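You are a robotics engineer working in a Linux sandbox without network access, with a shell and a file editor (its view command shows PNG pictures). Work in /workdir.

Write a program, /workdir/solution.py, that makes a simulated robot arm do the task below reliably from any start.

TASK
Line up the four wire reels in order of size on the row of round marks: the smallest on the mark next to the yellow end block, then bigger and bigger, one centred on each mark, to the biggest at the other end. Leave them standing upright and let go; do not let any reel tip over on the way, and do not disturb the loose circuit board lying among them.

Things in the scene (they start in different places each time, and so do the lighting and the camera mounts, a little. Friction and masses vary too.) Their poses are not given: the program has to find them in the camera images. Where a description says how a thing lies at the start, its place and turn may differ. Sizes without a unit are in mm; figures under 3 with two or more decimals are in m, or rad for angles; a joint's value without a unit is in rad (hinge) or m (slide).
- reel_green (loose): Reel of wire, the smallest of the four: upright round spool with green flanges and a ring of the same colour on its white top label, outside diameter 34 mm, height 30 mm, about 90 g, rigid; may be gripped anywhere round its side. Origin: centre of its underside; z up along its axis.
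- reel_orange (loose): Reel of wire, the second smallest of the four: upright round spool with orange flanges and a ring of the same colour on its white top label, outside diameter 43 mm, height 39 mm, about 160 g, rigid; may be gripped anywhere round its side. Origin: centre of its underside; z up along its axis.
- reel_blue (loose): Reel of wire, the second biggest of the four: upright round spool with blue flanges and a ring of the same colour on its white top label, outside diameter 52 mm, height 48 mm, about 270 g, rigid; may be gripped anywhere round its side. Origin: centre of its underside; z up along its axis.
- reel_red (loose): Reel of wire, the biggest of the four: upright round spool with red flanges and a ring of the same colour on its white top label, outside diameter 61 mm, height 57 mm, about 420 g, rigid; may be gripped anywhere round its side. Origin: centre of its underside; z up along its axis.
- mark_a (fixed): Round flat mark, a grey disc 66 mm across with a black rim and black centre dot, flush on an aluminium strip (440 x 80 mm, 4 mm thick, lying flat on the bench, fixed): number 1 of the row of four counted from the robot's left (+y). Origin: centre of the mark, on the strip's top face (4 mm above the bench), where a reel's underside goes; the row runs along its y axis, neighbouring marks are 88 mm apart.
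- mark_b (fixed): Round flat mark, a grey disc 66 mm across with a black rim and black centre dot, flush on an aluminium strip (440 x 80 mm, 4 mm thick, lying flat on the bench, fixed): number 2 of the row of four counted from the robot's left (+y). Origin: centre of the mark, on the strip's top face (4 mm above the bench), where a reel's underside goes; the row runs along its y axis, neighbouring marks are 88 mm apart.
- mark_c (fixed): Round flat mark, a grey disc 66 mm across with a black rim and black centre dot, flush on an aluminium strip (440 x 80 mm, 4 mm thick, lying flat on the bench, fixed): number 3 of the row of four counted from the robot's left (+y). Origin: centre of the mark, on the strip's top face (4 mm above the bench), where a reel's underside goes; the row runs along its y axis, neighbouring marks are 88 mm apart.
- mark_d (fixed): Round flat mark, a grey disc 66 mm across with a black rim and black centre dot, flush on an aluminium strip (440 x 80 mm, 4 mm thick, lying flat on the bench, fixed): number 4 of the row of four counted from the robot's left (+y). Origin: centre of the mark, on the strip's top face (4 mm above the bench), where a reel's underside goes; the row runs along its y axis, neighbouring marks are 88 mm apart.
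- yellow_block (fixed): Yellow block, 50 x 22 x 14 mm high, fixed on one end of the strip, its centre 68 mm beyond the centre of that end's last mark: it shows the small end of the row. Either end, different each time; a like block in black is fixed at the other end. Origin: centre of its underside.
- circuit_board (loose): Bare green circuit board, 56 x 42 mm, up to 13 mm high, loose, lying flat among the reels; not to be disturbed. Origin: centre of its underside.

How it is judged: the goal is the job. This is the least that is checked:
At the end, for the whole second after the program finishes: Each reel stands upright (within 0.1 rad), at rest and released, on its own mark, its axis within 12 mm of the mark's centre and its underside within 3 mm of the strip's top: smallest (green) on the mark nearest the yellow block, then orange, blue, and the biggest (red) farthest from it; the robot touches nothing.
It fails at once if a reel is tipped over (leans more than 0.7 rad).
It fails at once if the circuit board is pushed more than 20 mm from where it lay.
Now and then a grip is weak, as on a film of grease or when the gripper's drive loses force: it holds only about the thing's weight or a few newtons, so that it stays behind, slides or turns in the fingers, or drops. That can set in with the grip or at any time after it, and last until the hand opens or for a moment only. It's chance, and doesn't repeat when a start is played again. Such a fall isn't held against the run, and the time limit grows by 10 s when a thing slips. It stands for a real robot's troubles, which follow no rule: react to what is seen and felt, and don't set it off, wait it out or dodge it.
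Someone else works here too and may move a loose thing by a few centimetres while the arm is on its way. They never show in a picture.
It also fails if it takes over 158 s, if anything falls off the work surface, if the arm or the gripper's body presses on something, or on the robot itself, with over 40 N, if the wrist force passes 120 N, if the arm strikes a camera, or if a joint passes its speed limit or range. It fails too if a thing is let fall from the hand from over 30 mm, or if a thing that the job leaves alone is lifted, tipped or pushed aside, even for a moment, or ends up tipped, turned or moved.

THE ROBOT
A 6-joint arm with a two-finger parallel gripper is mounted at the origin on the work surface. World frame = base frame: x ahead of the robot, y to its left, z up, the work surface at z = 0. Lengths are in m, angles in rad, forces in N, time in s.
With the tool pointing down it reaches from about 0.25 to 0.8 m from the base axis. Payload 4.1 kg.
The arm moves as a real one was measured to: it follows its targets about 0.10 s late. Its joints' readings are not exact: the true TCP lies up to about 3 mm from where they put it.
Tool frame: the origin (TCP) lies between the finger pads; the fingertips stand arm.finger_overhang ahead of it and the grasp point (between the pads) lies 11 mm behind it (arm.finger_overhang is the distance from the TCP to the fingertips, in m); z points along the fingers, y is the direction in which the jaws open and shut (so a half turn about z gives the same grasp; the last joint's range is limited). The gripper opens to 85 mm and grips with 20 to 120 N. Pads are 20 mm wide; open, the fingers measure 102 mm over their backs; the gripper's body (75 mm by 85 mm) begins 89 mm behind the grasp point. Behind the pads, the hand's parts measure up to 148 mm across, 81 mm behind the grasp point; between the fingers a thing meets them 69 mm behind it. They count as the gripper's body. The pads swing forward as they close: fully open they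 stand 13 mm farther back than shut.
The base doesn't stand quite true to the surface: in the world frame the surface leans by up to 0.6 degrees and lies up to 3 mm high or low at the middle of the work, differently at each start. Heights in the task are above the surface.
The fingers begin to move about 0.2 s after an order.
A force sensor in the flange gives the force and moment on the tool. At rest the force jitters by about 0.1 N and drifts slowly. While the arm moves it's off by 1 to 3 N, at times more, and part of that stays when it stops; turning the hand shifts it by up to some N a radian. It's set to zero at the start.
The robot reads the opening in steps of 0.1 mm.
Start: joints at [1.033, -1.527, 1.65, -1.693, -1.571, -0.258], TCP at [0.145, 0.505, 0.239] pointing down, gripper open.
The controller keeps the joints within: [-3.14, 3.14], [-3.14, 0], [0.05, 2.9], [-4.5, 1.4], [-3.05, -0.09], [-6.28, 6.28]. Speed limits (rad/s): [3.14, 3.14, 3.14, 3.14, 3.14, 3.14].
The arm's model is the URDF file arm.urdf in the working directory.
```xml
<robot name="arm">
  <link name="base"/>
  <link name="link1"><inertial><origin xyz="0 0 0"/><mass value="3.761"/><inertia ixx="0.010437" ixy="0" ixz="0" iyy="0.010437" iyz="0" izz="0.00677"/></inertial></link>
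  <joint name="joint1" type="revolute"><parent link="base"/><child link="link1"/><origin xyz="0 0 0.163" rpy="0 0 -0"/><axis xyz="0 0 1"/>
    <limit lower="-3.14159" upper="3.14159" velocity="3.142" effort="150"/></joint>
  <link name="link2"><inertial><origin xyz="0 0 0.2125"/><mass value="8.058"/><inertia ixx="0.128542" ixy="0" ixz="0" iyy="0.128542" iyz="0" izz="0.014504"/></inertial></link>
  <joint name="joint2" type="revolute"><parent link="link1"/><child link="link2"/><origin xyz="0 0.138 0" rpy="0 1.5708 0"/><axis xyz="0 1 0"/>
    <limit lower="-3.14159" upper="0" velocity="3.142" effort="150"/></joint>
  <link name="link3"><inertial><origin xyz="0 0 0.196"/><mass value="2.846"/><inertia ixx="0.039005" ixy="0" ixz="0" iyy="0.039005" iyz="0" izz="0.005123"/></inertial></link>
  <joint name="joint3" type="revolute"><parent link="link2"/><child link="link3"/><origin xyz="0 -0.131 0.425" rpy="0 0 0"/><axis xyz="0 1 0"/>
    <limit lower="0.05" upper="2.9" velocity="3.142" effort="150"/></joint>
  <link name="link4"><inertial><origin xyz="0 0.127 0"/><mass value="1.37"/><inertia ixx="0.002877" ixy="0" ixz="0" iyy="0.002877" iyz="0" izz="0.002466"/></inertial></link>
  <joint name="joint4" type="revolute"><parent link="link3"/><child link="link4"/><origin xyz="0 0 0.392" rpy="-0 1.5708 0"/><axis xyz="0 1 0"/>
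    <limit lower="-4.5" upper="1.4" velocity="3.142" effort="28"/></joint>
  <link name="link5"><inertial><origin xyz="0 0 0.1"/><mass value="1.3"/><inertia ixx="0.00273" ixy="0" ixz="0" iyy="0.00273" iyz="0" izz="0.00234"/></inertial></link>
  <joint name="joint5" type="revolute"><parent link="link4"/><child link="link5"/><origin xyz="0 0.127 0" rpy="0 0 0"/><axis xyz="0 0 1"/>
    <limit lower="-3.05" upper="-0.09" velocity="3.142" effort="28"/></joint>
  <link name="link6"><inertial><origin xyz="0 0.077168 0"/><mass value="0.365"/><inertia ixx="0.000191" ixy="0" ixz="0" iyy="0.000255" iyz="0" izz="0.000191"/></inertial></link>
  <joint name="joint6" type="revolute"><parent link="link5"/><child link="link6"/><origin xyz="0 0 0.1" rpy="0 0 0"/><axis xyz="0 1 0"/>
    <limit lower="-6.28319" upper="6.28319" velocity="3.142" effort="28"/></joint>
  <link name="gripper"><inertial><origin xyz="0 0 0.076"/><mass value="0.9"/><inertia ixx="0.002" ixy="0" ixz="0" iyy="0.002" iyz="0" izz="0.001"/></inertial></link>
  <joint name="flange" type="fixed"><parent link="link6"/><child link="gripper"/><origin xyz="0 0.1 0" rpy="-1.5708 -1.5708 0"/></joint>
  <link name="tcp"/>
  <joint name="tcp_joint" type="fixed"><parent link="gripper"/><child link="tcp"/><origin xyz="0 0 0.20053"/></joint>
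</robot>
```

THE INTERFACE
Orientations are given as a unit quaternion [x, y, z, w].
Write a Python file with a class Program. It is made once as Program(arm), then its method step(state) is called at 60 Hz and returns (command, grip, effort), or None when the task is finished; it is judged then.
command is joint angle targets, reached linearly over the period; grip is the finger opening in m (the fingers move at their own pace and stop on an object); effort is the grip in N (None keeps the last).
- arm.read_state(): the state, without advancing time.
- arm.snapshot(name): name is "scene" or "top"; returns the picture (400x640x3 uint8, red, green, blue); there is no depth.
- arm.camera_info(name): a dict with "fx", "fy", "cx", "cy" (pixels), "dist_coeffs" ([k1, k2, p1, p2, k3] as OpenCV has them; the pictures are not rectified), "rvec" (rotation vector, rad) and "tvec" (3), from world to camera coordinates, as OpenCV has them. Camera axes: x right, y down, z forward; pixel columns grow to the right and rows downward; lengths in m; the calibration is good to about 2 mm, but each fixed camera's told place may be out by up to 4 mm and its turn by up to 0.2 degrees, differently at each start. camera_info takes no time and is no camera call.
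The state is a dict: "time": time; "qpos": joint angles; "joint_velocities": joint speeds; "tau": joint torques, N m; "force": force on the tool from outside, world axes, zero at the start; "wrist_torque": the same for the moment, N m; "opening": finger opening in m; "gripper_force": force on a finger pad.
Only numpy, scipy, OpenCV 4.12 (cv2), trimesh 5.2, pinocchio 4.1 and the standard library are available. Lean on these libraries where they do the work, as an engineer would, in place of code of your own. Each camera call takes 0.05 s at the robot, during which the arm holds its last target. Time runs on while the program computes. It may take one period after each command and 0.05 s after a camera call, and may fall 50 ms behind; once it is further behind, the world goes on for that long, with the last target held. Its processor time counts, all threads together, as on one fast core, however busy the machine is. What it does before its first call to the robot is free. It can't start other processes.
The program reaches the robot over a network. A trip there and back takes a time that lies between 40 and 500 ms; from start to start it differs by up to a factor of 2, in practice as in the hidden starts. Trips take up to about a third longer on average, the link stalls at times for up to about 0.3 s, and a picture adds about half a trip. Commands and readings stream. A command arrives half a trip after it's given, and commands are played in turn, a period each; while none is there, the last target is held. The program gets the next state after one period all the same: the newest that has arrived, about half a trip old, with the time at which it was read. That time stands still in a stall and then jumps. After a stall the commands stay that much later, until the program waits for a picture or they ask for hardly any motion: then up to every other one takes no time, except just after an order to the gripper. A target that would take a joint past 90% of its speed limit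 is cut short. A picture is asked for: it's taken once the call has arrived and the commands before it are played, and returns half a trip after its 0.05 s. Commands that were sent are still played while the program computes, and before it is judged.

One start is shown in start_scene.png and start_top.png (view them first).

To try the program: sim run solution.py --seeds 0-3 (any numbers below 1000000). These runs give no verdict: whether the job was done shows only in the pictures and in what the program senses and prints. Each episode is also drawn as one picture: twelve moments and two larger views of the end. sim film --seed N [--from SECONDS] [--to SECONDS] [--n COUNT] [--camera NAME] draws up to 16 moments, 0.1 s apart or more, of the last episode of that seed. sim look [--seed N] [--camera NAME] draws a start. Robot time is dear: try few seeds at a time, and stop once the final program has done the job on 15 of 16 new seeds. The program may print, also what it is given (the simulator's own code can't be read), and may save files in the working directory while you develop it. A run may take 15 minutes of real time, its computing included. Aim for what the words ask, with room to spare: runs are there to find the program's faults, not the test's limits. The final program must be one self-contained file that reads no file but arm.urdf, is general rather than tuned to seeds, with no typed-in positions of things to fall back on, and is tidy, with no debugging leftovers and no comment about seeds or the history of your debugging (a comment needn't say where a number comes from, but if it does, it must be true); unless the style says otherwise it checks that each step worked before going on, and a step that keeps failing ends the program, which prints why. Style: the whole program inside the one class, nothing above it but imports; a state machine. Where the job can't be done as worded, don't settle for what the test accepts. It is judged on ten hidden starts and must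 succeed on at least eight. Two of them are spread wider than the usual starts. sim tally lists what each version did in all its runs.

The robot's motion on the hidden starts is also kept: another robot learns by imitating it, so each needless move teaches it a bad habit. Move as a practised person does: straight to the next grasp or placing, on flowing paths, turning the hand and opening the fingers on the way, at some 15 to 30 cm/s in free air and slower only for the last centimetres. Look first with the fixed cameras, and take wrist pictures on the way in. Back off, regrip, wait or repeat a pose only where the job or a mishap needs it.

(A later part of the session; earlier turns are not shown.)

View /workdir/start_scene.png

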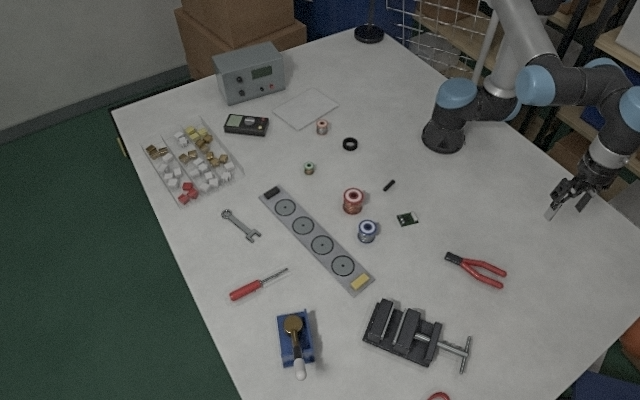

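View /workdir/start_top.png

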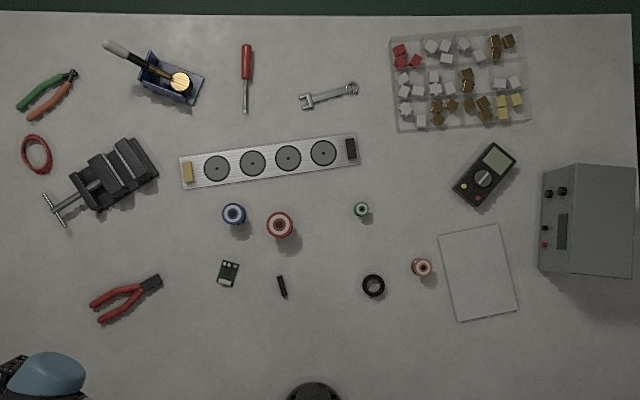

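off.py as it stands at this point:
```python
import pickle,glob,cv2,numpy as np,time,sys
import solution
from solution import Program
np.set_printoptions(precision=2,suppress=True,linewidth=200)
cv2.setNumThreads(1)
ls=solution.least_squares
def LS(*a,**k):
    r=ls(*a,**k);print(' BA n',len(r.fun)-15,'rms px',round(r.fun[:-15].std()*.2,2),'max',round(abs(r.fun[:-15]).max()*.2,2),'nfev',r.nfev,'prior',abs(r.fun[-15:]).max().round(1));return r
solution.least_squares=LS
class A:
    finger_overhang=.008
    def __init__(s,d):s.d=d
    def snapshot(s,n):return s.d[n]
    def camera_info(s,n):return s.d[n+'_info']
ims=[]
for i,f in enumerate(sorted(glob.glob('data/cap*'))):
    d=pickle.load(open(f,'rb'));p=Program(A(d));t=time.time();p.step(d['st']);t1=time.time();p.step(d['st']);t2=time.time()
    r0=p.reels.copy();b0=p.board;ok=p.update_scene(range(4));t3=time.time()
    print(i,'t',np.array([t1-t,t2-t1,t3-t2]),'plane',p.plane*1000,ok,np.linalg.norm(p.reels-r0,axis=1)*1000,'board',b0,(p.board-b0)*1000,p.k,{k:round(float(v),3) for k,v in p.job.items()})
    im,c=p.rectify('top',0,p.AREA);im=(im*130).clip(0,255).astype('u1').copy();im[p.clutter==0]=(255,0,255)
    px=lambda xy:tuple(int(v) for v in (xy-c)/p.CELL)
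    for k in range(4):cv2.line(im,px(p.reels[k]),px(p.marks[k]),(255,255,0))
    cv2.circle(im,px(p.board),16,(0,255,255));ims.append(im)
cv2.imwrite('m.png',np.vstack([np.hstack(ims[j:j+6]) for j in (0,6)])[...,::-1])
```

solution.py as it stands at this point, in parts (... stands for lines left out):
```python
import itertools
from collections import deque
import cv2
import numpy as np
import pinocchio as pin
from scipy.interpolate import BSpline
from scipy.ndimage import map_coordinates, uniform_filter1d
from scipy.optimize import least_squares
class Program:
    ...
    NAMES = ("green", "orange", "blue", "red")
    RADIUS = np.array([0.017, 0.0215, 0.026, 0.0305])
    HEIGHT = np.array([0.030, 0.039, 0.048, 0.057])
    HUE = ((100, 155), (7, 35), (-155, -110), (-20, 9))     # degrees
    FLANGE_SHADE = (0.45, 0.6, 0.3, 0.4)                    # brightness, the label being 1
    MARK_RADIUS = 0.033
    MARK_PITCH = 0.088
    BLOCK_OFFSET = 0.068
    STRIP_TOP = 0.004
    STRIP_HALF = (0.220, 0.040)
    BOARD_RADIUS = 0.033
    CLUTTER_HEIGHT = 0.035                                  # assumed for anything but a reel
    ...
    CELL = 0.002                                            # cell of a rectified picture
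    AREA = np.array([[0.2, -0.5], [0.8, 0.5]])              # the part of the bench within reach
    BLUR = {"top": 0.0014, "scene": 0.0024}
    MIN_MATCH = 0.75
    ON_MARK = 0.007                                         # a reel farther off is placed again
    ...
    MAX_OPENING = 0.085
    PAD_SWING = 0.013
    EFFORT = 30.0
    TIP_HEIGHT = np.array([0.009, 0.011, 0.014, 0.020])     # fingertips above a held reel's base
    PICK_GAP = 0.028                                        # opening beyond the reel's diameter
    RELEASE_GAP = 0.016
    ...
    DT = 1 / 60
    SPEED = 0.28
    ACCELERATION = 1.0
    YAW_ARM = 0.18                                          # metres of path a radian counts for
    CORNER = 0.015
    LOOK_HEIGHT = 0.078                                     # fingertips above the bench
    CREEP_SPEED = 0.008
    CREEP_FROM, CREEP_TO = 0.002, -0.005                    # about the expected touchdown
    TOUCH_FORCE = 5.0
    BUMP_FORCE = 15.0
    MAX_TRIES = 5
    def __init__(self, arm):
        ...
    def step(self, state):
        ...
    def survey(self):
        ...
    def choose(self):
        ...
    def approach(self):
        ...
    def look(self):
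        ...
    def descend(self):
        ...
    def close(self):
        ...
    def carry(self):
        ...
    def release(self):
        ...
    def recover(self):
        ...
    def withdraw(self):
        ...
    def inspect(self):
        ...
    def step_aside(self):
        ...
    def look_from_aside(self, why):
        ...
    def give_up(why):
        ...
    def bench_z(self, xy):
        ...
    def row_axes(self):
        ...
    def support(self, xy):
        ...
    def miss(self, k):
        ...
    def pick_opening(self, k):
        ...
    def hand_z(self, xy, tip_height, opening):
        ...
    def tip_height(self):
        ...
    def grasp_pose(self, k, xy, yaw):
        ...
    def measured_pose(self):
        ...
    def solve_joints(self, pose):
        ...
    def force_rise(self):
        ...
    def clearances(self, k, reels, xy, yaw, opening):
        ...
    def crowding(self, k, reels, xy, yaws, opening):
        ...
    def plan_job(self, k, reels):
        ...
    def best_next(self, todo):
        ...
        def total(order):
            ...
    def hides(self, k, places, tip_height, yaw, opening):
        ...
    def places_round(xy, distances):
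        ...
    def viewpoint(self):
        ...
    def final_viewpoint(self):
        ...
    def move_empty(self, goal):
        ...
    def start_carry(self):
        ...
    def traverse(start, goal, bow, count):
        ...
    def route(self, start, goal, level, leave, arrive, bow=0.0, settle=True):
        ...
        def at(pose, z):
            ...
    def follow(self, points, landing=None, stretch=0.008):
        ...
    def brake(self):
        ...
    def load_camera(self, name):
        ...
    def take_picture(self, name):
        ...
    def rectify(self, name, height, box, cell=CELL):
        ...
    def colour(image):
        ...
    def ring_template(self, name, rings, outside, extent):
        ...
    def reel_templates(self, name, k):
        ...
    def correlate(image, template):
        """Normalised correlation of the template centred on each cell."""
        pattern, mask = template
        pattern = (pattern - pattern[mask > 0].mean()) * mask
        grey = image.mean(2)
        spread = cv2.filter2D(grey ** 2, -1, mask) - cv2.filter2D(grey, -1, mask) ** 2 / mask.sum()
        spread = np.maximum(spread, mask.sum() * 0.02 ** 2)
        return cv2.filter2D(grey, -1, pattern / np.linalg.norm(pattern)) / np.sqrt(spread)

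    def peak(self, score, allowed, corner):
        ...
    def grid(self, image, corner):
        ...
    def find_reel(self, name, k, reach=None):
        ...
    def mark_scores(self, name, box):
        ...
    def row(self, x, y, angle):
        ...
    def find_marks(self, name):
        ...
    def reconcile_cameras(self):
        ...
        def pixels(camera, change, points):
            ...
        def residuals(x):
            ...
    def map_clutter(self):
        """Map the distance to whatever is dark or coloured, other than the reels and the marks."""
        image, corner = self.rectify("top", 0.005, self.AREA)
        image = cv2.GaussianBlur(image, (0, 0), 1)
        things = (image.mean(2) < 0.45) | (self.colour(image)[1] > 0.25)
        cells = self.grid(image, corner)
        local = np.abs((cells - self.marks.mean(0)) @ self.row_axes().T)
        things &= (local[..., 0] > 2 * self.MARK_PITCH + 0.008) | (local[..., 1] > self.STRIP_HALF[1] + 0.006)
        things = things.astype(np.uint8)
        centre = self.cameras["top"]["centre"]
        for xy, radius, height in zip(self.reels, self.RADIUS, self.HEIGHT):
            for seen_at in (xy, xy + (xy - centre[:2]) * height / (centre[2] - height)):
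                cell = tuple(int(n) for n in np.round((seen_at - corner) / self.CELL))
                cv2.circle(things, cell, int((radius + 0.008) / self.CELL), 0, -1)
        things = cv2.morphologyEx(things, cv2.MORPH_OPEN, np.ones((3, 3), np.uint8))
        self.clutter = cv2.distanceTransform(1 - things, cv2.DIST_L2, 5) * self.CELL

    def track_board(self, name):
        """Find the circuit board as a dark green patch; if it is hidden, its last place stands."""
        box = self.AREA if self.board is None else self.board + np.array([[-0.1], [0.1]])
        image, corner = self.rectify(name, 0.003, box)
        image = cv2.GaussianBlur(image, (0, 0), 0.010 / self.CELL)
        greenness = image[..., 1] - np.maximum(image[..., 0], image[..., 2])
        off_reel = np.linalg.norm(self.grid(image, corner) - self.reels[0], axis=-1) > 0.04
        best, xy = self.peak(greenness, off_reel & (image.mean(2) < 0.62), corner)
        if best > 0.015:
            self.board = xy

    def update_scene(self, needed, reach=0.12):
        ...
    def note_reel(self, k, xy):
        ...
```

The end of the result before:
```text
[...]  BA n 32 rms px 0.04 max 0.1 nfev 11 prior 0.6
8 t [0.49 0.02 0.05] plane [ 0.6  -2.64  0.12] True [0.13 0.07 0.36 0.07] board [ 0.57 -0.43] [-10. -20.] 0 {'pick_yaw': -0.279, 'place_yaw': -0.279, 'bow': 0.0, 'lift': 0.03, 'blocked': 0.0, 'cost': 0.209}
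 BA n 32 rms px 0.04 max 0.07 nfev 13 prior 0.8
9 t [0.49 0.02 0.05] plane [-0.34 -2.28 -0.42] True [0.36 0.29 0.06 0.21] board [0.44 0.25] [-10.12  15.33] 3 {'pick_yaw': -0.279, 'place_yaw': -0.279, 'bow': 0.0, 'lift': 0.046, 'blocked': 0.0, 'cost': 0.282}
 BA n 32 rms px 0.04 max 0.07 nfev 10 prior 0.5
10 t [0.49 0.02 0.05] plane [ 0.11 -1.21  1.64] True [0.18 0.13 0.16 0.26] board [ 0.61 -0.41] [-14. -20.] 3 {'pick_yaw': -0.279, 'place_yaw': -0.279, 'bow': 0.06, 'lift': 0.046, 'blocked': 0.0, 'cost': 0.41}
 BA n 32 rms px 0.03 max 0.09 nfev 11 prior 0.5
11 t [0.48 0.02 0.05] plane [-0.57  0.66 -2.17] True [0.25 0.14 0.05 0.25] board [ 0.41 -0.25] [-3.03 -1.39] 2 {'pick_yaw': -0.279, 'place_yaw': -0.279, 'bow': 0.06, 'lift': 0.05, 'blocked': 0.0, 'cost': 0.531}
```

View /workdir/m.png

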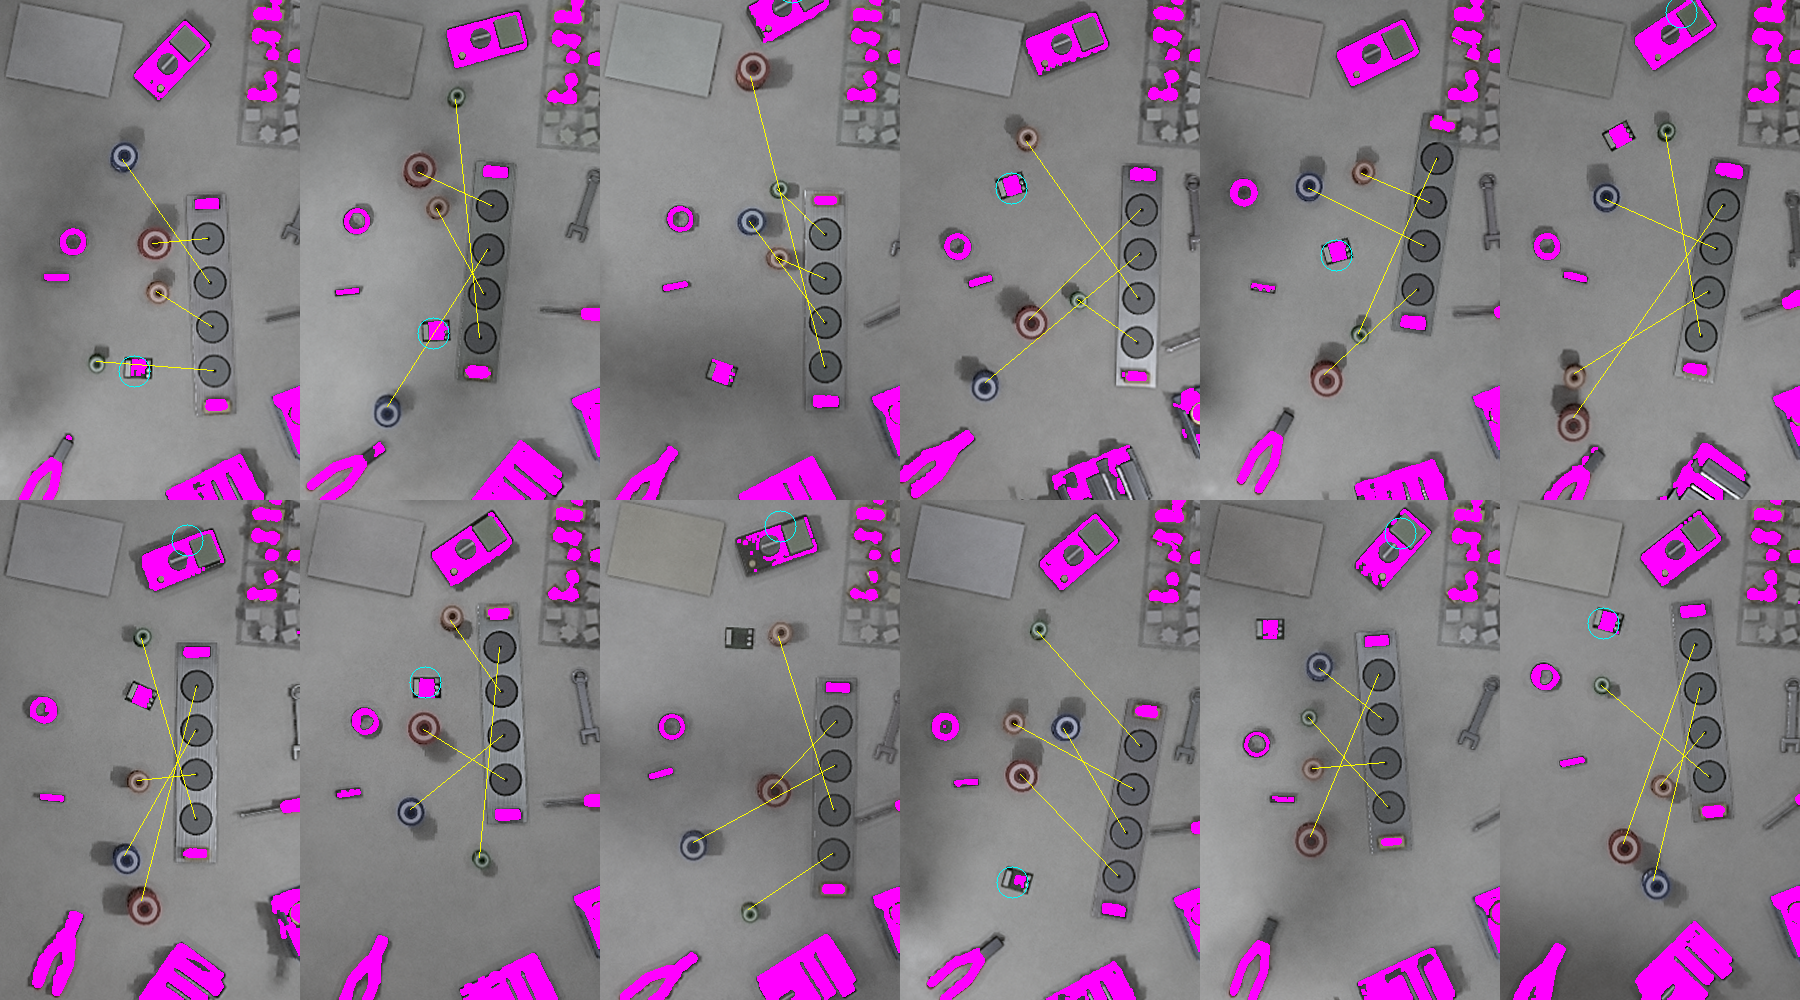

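```bash
cd /workdir; cat > ed.py <<'E'
class Ed:
    def __enter__(s): s.s=open('solution.py').read(); return s.rep
    def rep(s,a,b):
        assert s.s.count(a)==1,a
        s.s=s.s.replace(a,b)
    def __exit__(s,t,*a):
        if t is None: open('solution.py','w').write(s.s)
E
python3 - <<'E'
from ed import Ed
with Ed() as rep:
    rep('''        image = cv2.GaussianBlur(image, (0, 0), 0.010 / self.CELL)
        greenness = image[..., 1] - np.maximum(image[..., 0], image[..., 2])
        off_reel = np.linalg.norm(self.grid(image, corner) - self.reels[0], axis=-1) > 0.04
        best, xy = self.peak(greenness, off_reel & (image.mean(2) < 0.62), corner)
        if best > 0.015:
''','''        red, green, blue = cv2.split(cv2.GaussianBlur(image, (0, 0), 0.008 / self.CELL))
        allowed = green - np.maximum(red, blue) > 0.012
        allowed &= np.linalg.norm(self.grid(image, corner) - self.reels[0], axis=-1) > 0.04
        score = self.correlate(image, self.ring_template(name, [(0.023, 0.4)], 1.0, 0.042))
        best, xy = self.peak(score, allowed, corner)
        if best > 0.55:
''')
    rep('self.board + np.array([[-0.1], [0.1]])','self.board + np.array([[-0.11], [0.11]])')
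    rep('''        things = (image.mean(2) < 0.45) | (self.colour(image)[1] > 0.25)
''','''        grey = image.mean(2)
        bench = cv2.morphologyEx(grey, cv2.MORPH_CLOSE, np.ones((61, 61), np.uint8))
        things = (grey < 0.54 * bench) | (self.colour(image)[1] > 0.25)
''')
E
OMP_NUM_THREADS=1 python3 off.py | grep -v BA | cut -c1-150
cat > dev.py <<'E'
import pickle,time,numpy as np
ns={};exec(open('/workdir/solution.py').read(),ns)
class Program(ns['Program']):
    def __init__(s,arm):
        super().__init__(arm);s.log=[];s.pics=[];s.last=None
    def take_picture(s,n):
        super().take_picture(n);s.pics.append((s.now['time'],n,(s.cameras[n]['picture']*130).clip(0,255).astype('u1')))
    def step(s,st):
        name=s.state.__name__
        r=super().step(st)
        s.log.append((name,st,s.pose.copy(),s.measured_pose(),s.grip,s.k))
        if s.state.__name__!=name:
            x=''
            if name=='carry':
                x=f"touch dz {1000*(s.measured_pose()[2]-s.grasp_pose(s.k,s.marks[s.k],0)[2]):.1f} rise {s.force_rise():.1f}"
            if name=='look' and s.job: x=str({k:round(float(v),3) for k,v in s.job.items()})+f' bias {np.round(s.bias*1000,1)} board {np.round(s.board,3) if s.board is not None else None}'
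            if name=='close': x=f"op {st['opening']:.4f} gf {st['gripper_force']:.1f}"
            if x: print(f"{st['time']:.2f} {name}->{s.state.__name__} k={s.k} {x}")
        if r is None or len(s.log)%3000==0:
            f=f'/workdir/logs/{time.time_ns()}.pkl';print(f)
            pickle.dump(dict(log=s.log,pics=s.pics,cams={n:{k:v for k,v in c.items() if k not in('maps','picture')} for n,c in s.cameras.items()},marks=s.marks,plane=s.plane),open(f,'wb'))
        return r
E
mkdir -p logs; time sim run dev.py --seeds 0-1
```

```text
0 t [0.86 0.05 0.09] plane [ 1.53 -0.2   5.26] True [0.54 0.19 0.39 0.2 ] board [0.48 0.23] [-1.59  2.38] 0 {'pick_yaw': -0.716, 'place_yaw': -0.716, 
1 t [0.56 0.03 0.06] plane [-0.81 -1.11  1.82] True [0.21 0.09 0.22 0.18] board [0.48 0.16] [-0.61  2.12] 2 {'pick_yaw': -0.367, 'place_yaw': -0.367, 
2 t [0.75 0.05 0.08] plane [ 0.57 -2.05 -1.47] True [0.45 0.4  0.43 0.31] board [0.45 0.25] [-4.78  0.63] 2 {'pick_yaw': -0.105, 'place_yaw': -0.105, 
3 t [0.75 0.02 0.06] plane [-0.43  5.9  -0.36] True [0.08 0.5  0.17 0.14] board [ 0.43 -0.13] [1.48 2.23] 2 {'pick_yaw': -0.367, 'place_yaw': -0.367, 
4 t [0.55 0.03 0.06] plane [-0.17 -1.96  5.99] True [0.12 0.24 0.27 0.3 ] board [0.48 0.  ] [-0.55  2.3 ] 3 {'pick_yaw': -0.279, 'place_yaw': -0.279, 
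5 t [0.53 0.03 0.06] plane [-0.29  2.09  6.22] True [0.57 0.08 0.64 0.1 ] board [ 0.44 -0.23] [1.26 3.45] 3 {'pick_yaw': -0.367, 'place_yaw': -0.367, 
6 t [0.54 0.03 0.06] plane [0.17 2.02 1.32] True [0.43 0.09 0.16 0.05] board [ 0.49 -0.11] [0.01 1.74] 3 {'pick_yaw': -0.541, 'place_yaw': -0.541, 'bo
7 t [0.53 0.03 0.06] plane [ 0.16  0.88 -1.83] True [0.24 0.44 0.32 0.79] board [ 0.46 -0.12] [0. 0.] 2 {'pick_yaw': -0.279, 'place_yaw': -0.279, 'bow
8 t [0.52 0.03 0.06] plane [ 0.6  -2.64  0.12] True [0.13 0.07 0.36 0.07] board [ 0.48 -0.22] [-1.63  2.06] 0 {'pick_yaw': -0.279, 'place_yaw': -0.279
9 t [0.55 0.04 0.06] plane [-0.34 -2.28 -0.42] True [0.36 0.29 0.06 0.21] board [0.44 0.26] [-2.04  1.1 ] 3 {'pick_yaw': -0.279, 'place_yaw': -0.279, 
10 t [0.51 0.03 0.06] plane [ 0.11 -1.21  1.64] True [0.18 0.13 0.16 0.26] board [ 0.35 -0.24] [-0.72  1.15] 3 {'pick_yaw': -0.279, 'place_yaw': -0.27
11 t [0.51 0.02 0.06] plane [-0.57  0.66 -2.17] True [0.25 0.14 0.05 0.25] board [ 0.42 -0.26] [-1.58  1.33] 2 {'pick_yaw': -0.279, 'place_yaw': -0.27
seed 0: ran (30.76 s, 0.65 s of it while the program computed)
  peaks (forces smoothed over 0.04 s; joint_speed as a share of its limit): {'wrist_N': 34.15, 'joint_speed': 0.28}
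  printed:
    2.93 look->descend k=0 {'pick_yaw': -0.716, 'place_yaw': -0.716, 'bow': 0.0, 'lift': 0.05, 'blocked': 0.0, 'cost': 0.357} bias [0. 0.] board [0.48  0.237]
    4.47 close->carry k=0 op 0.0326 gf 19.9
    6.65 carry->release k=0 touch dz -0.1 rise 8.3
    the orange reel is not to be seen upright; moving aside for a clear view
    8.58 look->step_aside k=1 {'pick_yaw': -0.716, 'place_yaw': -0.716, 'bow': 0.0, 'lift': 0.037, 'blocked': 0.0, 'cost': 0.131} bias [-0.5  0.5] board [0.482 0.234]
    12.91 look->descend k=2 {'pick_yaw': -0.716, 'place_yaw': -0.716, 'bow': -0.06, 'lift': 0.05, 'blocked': 0.0, 'cost': 0.44} bias [-0.5  0.5] board [0.48  0.237]
    14.43 close->carry k=2 op 0.0505 gf 31.4
    16.88 carry->release k=2 touch dz 0.3 rise 6.7
    18.63 look->descend k=3 {'pick_yaw': -0.716, 'place_yaw': -0.716, 'bow': 0.0, 'lift': 0.046, 'blocked': 0.0, 'cost': 0.112} bias [-1.   0.8] board [0.48  0.236]
    20.13 close->carry k=3 op 0.0598 gf 26.4
    21.71 carry->release k=3 touch dz 0.4 rise 7.7
    23.57 look->descend k=1 {'pick_yaw': -0.716, 'place_yaw': -0.716, 'bow': 0.03, 'lift': 0.037, 'blocked': 0.0, 'cost': 0.162} bias [-1.3  1.2] board [0.48  0.236]
    25.39 close->carry k=1 op 0.0413 gf 31.3
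    27.14 carry->release k=1 touch dz 0.1 rise 10.8
    done; seen off centre by green 1.5 mm, orange 0.6 mm, blue 2.0 mm, red 1.5 mm
    /workdir/logs/1799215432786292287.pkl
seed 1: ran (35.67 s, 0.45 s of it while the program computed)
  peaks (forces smoothed over 0.04 s; joint_speed as a share of its limit): {'wrist_N': 43.44, 'joint_speed': 0.23}
  printed:
    3.08 look->descend k=2 {'pick_yaw': -0.367, 'place_yaw': -0.367, 'bow': 0.0, 'lift': 0.05, 'blocked': 0.0, 'cost': 0.463} bias [0. 0.] board [0.476 0.162]
    5.01 close->carry k=2 op 0.0507 gf 27.0
    the blue reel slipped out of the fingers
    5.86 carry->recover k=2 touch dz 37.6 rise 1.3
    7.00 look->descend k=2 {'pick_yaw': -0.367, 'place_yaw': -0.367, 'bow': 0.0, 'lift': 0.05, 'blocked': 0.0, 'cost': 0.465} bias [0. 0.] board [0.476 0.162]
    9.07 close->carry k=2 op 0.0505 gf 31.1
    11.88 carry->release k=2 touch dz -0.4 rise 6.6
    13.77 look->descend k=1 {'pick_yaw': -0.367, 'place_yaw': -0.367, 'bow': 0.06, 'lift': 0.037, 'blocked': 0.0, 'cost': 0.266} bias [-2.1  0.8] board [0.477 0.162]
    15.68 close->carry k=1 op 0.0416 gf 24.3
    17.89 carry->release k=1 touch dz -0.9 rise 7.0
    20.29 look->descend k=3 {'pick_yaw': -0.367, 'place_yaw': -0.367, 'bow': 0.03, 'lift': 0.046, 'blocked': 0.0, 'cost': 0.189} bias [-2.9  1.1] board [0.477 0.162]
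    22.12 close->carry k=3 op 0.0596 gf 31.7
    24.23 carry->release k=3 touch dz -0.9 rise 5.1
    26.52 look->descend k=0 {'pick_yaw': -0.716, 'place_yaw': -0.716, 'bow': 0.06, 'lift': 0.068, 'blocked': 0.0, 'cost': 0.761} bias [-3.4  1.3] board [0.477 0.162]
    28.43 close->carry k=0 op 0.0318 gf 31.9
    31.97 carry->release k=0 touch dz -1.2 rise 6.7
    done; seen off centre by green 2.1 mm, orange 1.6 mm, blue 4.2 mm, red 1.0 mm
    /workdir/logs/1799215443938371125.pkl
seed 0 drawn, picture: /workdir/pics/film_14_0.png
seed 1 drawn, picture: /workdir/pics/film_14_1.png
2 run

real	0m56.014s
user	0m0.025s
sys	0m0.008s
```

View /workdir/pics/film_14_0.png

```bash
cd /workdir; cat > pl.py <<'E'
import pickle,sys,cv2,numpy as np
L=pickle.load(open(sys.argv[1],'rb'));log=L['log']
t=np.array([l[1]['time'] for l in log]);P=np.array([l[2] for l in log]);M=np.array([l[3] for l in log])
t0,t1=(float(sys.argv[2]),float(sys.argv[3])) if len(sys.argv)>2 else (0,t[-1])
F=np.array([l[1]['force'] for l in log])
rows=[('z',[P[:,2]*1000,M[:,2]*1000]),('speed',[np.r_[0,np.linalg.norm(np.diff(P[:,:3],axis=0),axis=1)*60]]),('F',list(F.T)),('open',[np.array([l[1]['opening']*1000 for l in log]),np.array([l[1]['gripper_force'] for l in log])])]
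W=1800;out=[];m=(t>=t0)&(t<=t1)
for n,ys in rows:
    im=np.full((230,W,3),255,'u1');lo=min(y[m].min() for y in ys);hi=max(y[m].max() for y in ys)
    for s in range(int(t0),int(t1)+1):
        x=int((s-t0)/(t1-t0)*W);cv2.line(im,(x,0),(x,230),(220,220,220));cv2.putText(im,str(s),(x,228),0,.35,0)
    for y,c in zip(ys,[(255,0,0),(0,150,0),(0,0,255)]):
        cv2.polylines(im,[np.c_[(t[m]-t0)/(t1-t0)*W,220-(y[m]-lo)/(hi-lo)*210].astype('i4')],False,c,1,cv2.LINE_AA)
    cv2.putText(im,f'{n} {lo:.2f}..{hi:.2f}',(5,15),0,.5,0);out.append(im)
cv2.imwrite('m.png',np.vstack(out))
ims=[cv2.putText(cv2.resize(p[2][50:320,180:520],None,fx=1.4,fy=1.4,interpolation=cv2.INTER_CUBIC),f'{p[0]:.1f}',(5,20),0,.6,(255,255,0)) for p in L['pics'][1:]]
ims+=[ims[0]*0]*(-len(ims)%4)
cv2.imwrite('p.png',np.vstack([np.hstack(ims[i:i+4]) for i in range(0,len(ims),4)])[...,::-1])
E
python3 pl.py logs/1799215432786292287.pkl; cp p.png p0.png;python3 pl.py logs/1799215443938371125.pkl 2 20
```

View /workdir/p0.png

View /workdir/m.png

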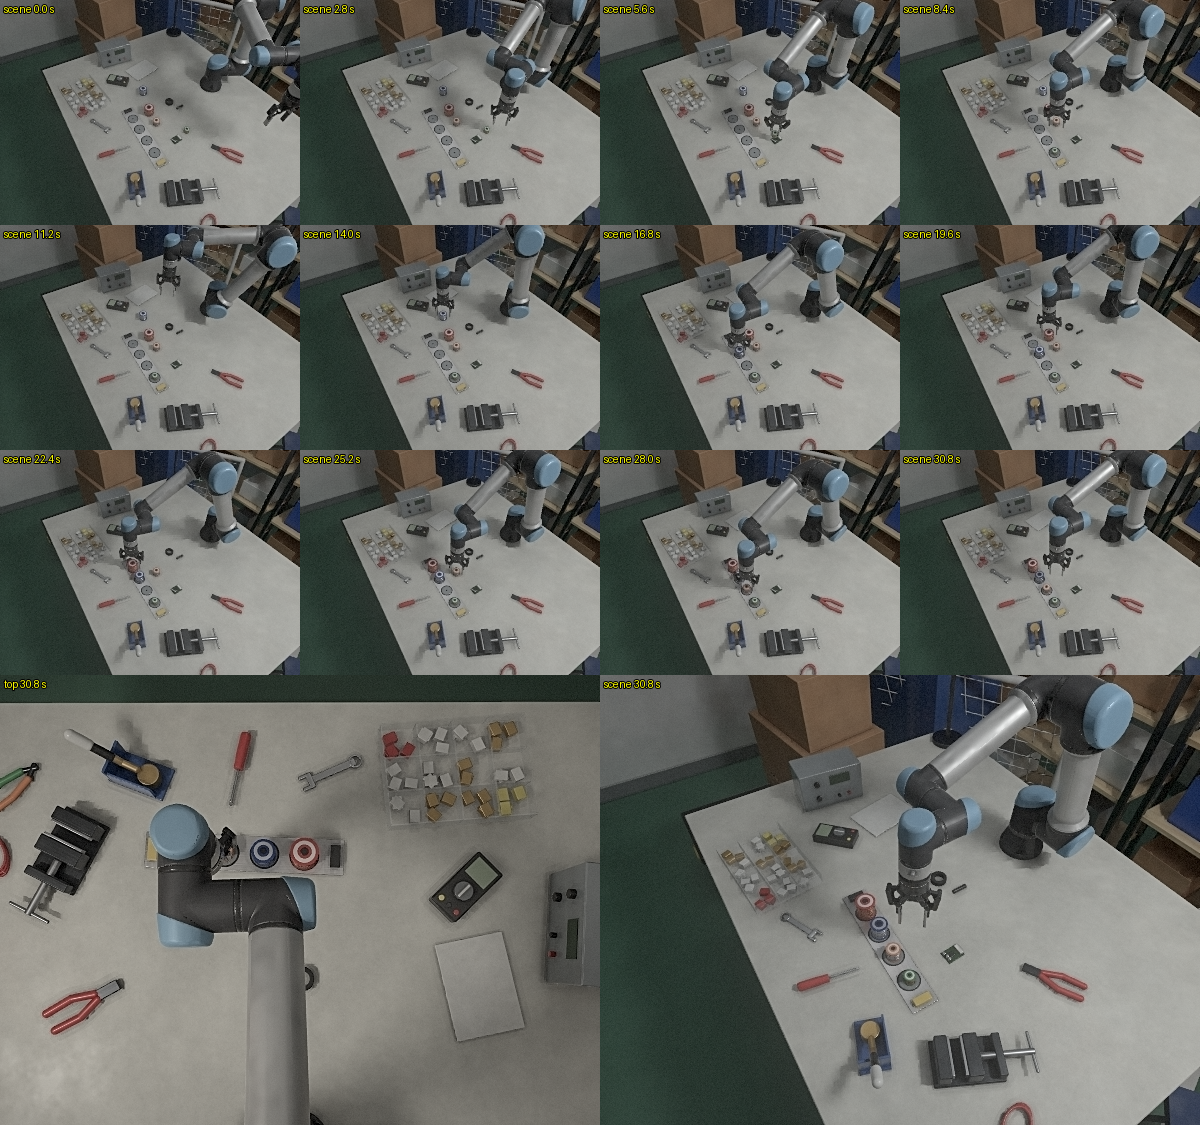

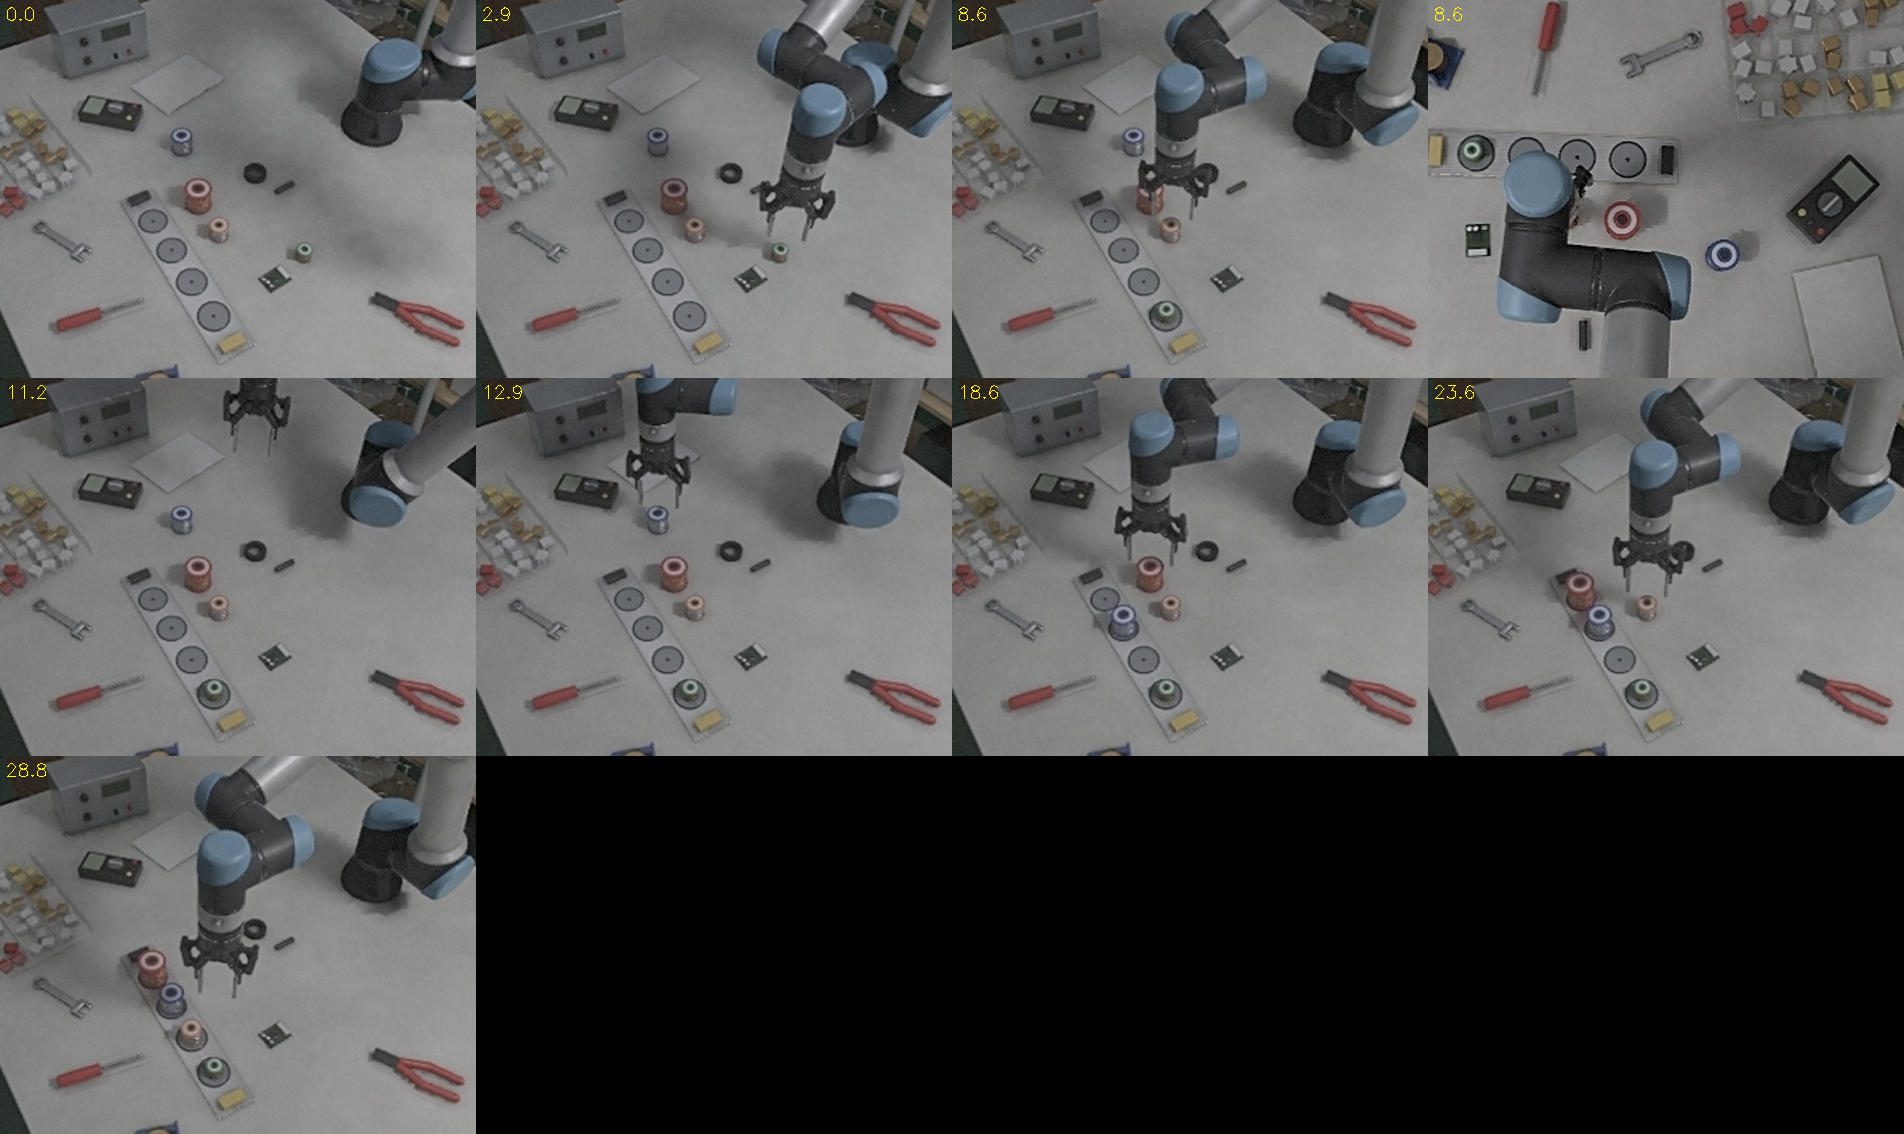

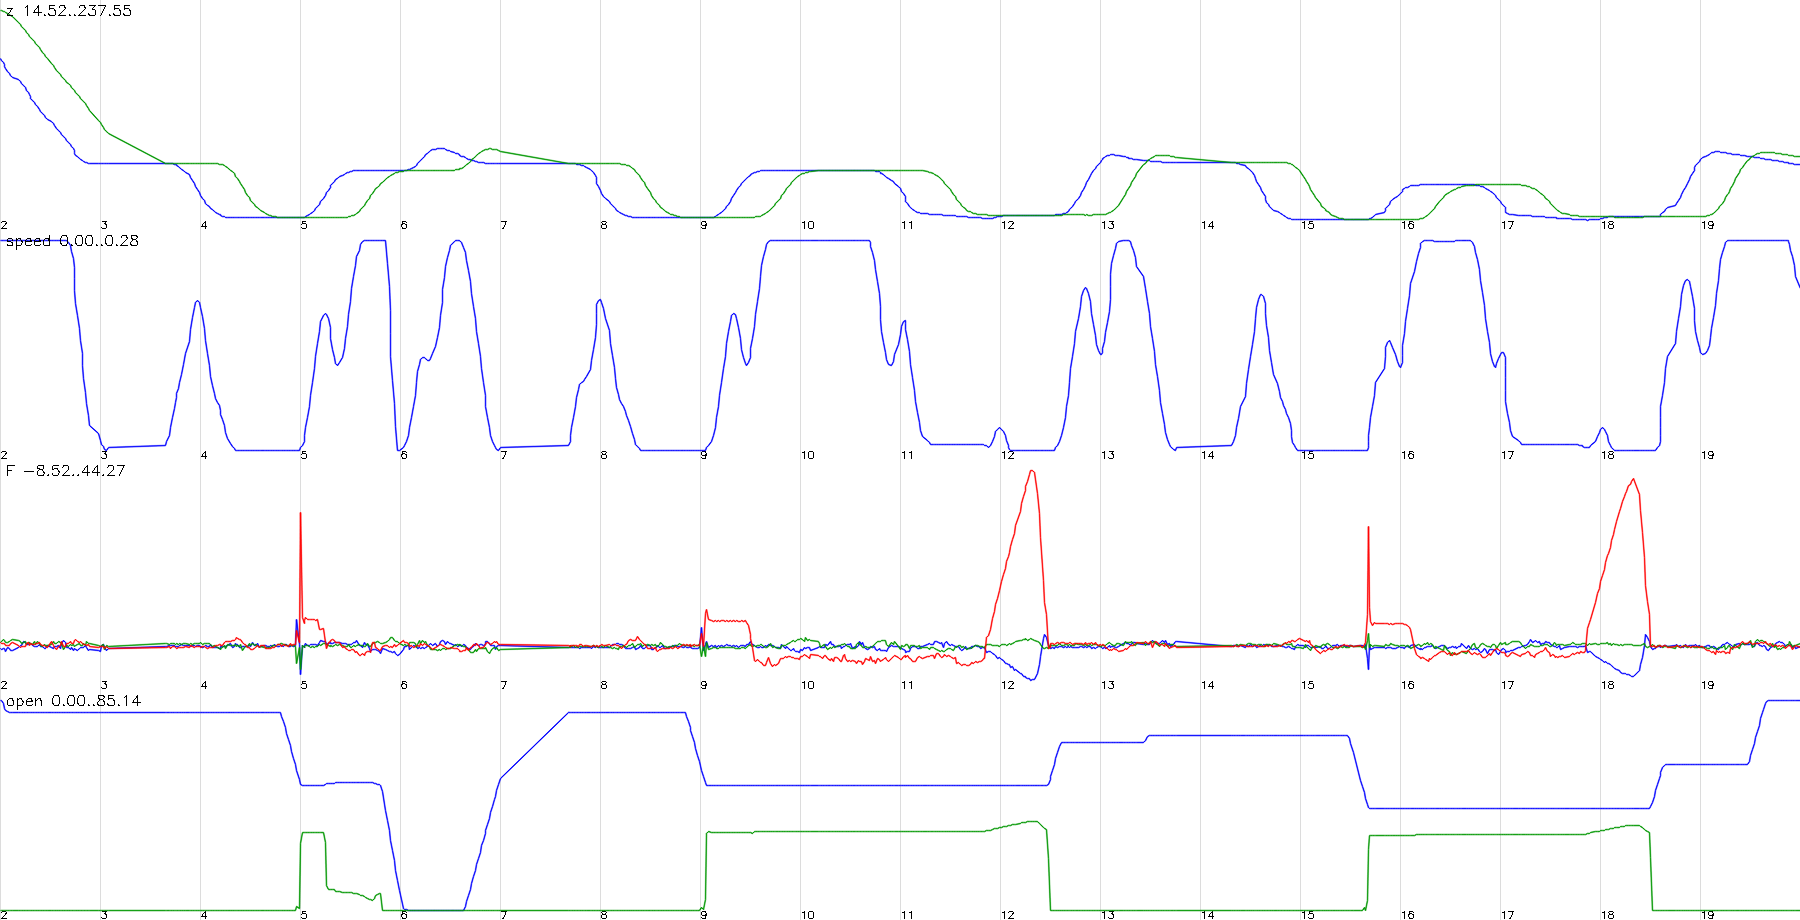

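```bash
cd /workdir; cat > v4.py <<'E'
exec(open('off.py').read().split('ims=[]')[0])
d=pickle.load(open(sorted(glob.glob('data/cap*'))[0],'rb'))
for f in sys.argv[1:]:
  L=pickle.load(open(f,'rb'));p=Program(A(d));p.marks=L['marks'];p.plane=L['plane'];print(f)
  for n in L['cams']:p.cameras[n].update(L['cams'][n])
  for t,n,im in L['pics']:
    p.cameras[n]['picture']=im.astype('f4')/130;o=''
    for k in range(4):
        image,c=p.rectify(n,p.HEIGHT[k],p.AREA);pl,gl=p.templates[n,k]
        av=cv2.filter2D(image,-1,pl[1]/pl[1].sum());h,s=p.colour(av);sc=p.correlate(image,pl);lo,hi=p.HUE[k]
        b,xy=p.peak(sc,(h>lo-12)&(h<hi+12)&(s>.02),c);u,v=((xy-c)/p.CELL).round().astype(int)
        al=(h>lo)&(h<hi)&(s>.03)&(np.linalg.norm(p.grid(image,c)-xy,axis=-1)>.012)
        b2,_=p.peak(np.maximum(sc,p.correlate(image,gl)*(av.mean(2)>.95)),al,c)
        o+=f' | {b:.2f}/{b2:.2f} h{h[v,u]:.0f} s{s[v,u]:.2f} {xy[0]:.3f},{xy[1]:.3f}'
    print(f'{t:5.1f} {n[0]}',o)
E
python3 v4.py logs/*.pkl
```

```text
logs/1799215432786292287.pkl
  0.0 t  | 0.91/0.33 h139 s0.08 0.393,0.222 | 0.97/0.40 h15 s0.19 0.512,0.082 | 0.96/0.38 h-132 s0.21 0.446,-0.182 | 0.95/0.44 h-3 s0.25 0.504,-0.014
  0.0 s  | 0.96/0.46 h130 s0.06 0.392,0.222 | 0.98/0.42 h14 s0.15 0.512,0.082 | 0.95/0.42 h-132 s0.15 0.446,-0.181 | 0.96/0.30 h-2 s0.19 0.504,-0.013
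  2.9 s  | 0.87/0.45 h131 s0.07 0.392,0.222 | 0.96/0.35 h13 s0.15 0.512,0.082 | 0.94/0.43 h-131 s0.14 0.446,-0.181 | 0.95/0.27 h-2 s0.17 0.505,-0.013
  8.6 s  | 0.94/0.44 h132 s0.07 0.626,0.240 | 0.70/0.38 h16 s0.15 0.512,0.082 | 0.94/0.40 h-132 s0.15 0.446,-0.181 | 0.57/0.35 h18 s0.10 0.516,0.087
  8.6 t  | 0.95/0.35 h134 s0.09 0.628,0.242 | 0.38/0.30 h42 s0.15 0.611,0.287 | 0.95/0.44 h-132 s0.19 0.446,-0.182 | 0.94/0.43 h-0 s0.26 0.504,-0.014
 11.2 s  | 0.93/0.43 h141 s0.07 0.626,0.240 | 0.98/0.43 h13 s0.15 0.512,0.082 | 0.95/0.42 h-130 s0.15 0.446,-0.181 | 0.96/0.28 h-3 s0.19 0.504,-0.013
 12.9 s  | 0.93/0.46 h140 s0.07 0.626,0.240 | 0.98/0.40 h13 s0.15 0.512,0.082 | 0.88/0.41 h-131 s0.15 0.446,-0.181 | 0.96/0.29 h-3 s0.19 0.504,-0.013
 18.6 s  | 0.93/0.45 h139 s0.07 0.626,0.240 | 0.98/0.32 h14 s0.15 0.512,0.082 | 0.94/0.41 h-131 s0.16 0.616,0.061 | 0.83/0.29 h-2 s0.20 0.505,-0.013
 23.6 s  | 0.93/0.44 h134 s0.07 0.626,0.240 | 0.80/0.39 h16 s0.15 0.512,0.082 | 0.94/0.38 h-128 s0.15 0.616,0.061 | 0.91/0.36 h-1 s0.20 0.612,-0.026
 28.8 s  | 0.93/0.41 h129 s0.07 0.626,0.240 | 0.98/0.41 h15 s0.15 0.622,0.150 | 0.92/0.36 h-127 s0.13 0.616,0.061 | 0.96/0.37 h0 s0.20 0.612,-0.027
logs/1799215443938371125.pkl
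  0.0 t  | 0.91/0.44 h123 s0.10 0.511,-0.301 | 0.91/0.40 h16 s0.21 0.473,-0.083 | 0.97/0.37 h-133 s0.19 0.374,0.314 | 0.91/0.57 h1 s0.26 0.437,-0.155
  0.0 s  | 0.88/0.47 h114 s0.07 0.511,-0.301 | 0.93/0.47 h15 s0.22 0.473,-0.083 | 0.96/0.41 h-133 s0.20 0.374,0.314 | 0.94/0.57 h1 s0.26 0.437,-0.155
  3.1 s  | 0.88/0.45 h117 s0.08 0.511,-0.301 | 0.92/0.48 h15 s0.21 0.473,-0.083 | 0.87/0.40 h-134 s0.20 0.375,0.314 | 0.94/0.56 h2 s0.25 0.437,-0.155
  7.0 s  | 0.87/0.46 h118 s0.07 0.511,-0.301 | 0.92/0.47 h13 s0.21 0.473,-0.083 | 0.84/0.41 h-133 s0.20 0.373,0.315 | 0.94/0.56 h0 s0.25 0.437,-0.155
 13.8 s  | 0.87/0.42 h123 s0.07 0.511,-0.301 | 0.87/0.38 h15 s0.20 0.473,-0.083 | 0.95/0.42 h-135 s0.20 0.571,-0.001 | 0.92/0.57 h1 s0.22 0.437,-0.155
 20.3 s  | 0.87/0.47 h115 s0.07 0.511,-0.301 | 0.98/0.54 h15 s0.20 0.564,0.084 | 0.95/0.39 h-133 s0.20 0.571,-0.001 | 0.92/0.57 h1 s0.26 0.437,-0.154
 26.5 s  | 0.81/0.44 h104 s0.08 0.511,-0.301 | 0.98/0.52 h15 s0.19 0.564,0.084 | 0.94/0.39 h-132 s0.20 0.571,-0.001 | 0.96/0.53 h1 s0.27 0.580,-0.092
 33.6 s  | 0.93/0.44 h126 s0.10 0.556,0.171 | 0.98/0.52 h16 s0.19 0.564,0.084 | 0.95/0.39 h-132 s0.19 0.571,-0.001 | 0.96/0.58 h1 s0.26 0.580,-0.092
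```

```bash
cd /workdir; python3 - <<'E'
import pickle,cv2,numpy as np,glob
f=sorted(glob.glob('logs/*'));L=pickle.load(open(f[0],'rb'));L2=pickle.load(open(f[1],'rb'))
a=[L['pics'][i][2][170:250,295:375] for i in (1,3,7,8)]
b=[L2['pics'][i][2][y-45:y+35,x-40:x+40] for i,x,y in ((2,424,240),(3,424,240),(4,314,168),(6,270,135))]
cv2.imwrite('m.png',cv2.resize(np.vstack([np.hstack(a),np.hstack(b)]),None,fx=5.5,fy=5.5,interpolation=cv2.INTER_CUBIC)[...,::-1])
E
```

View /workdir/m.png

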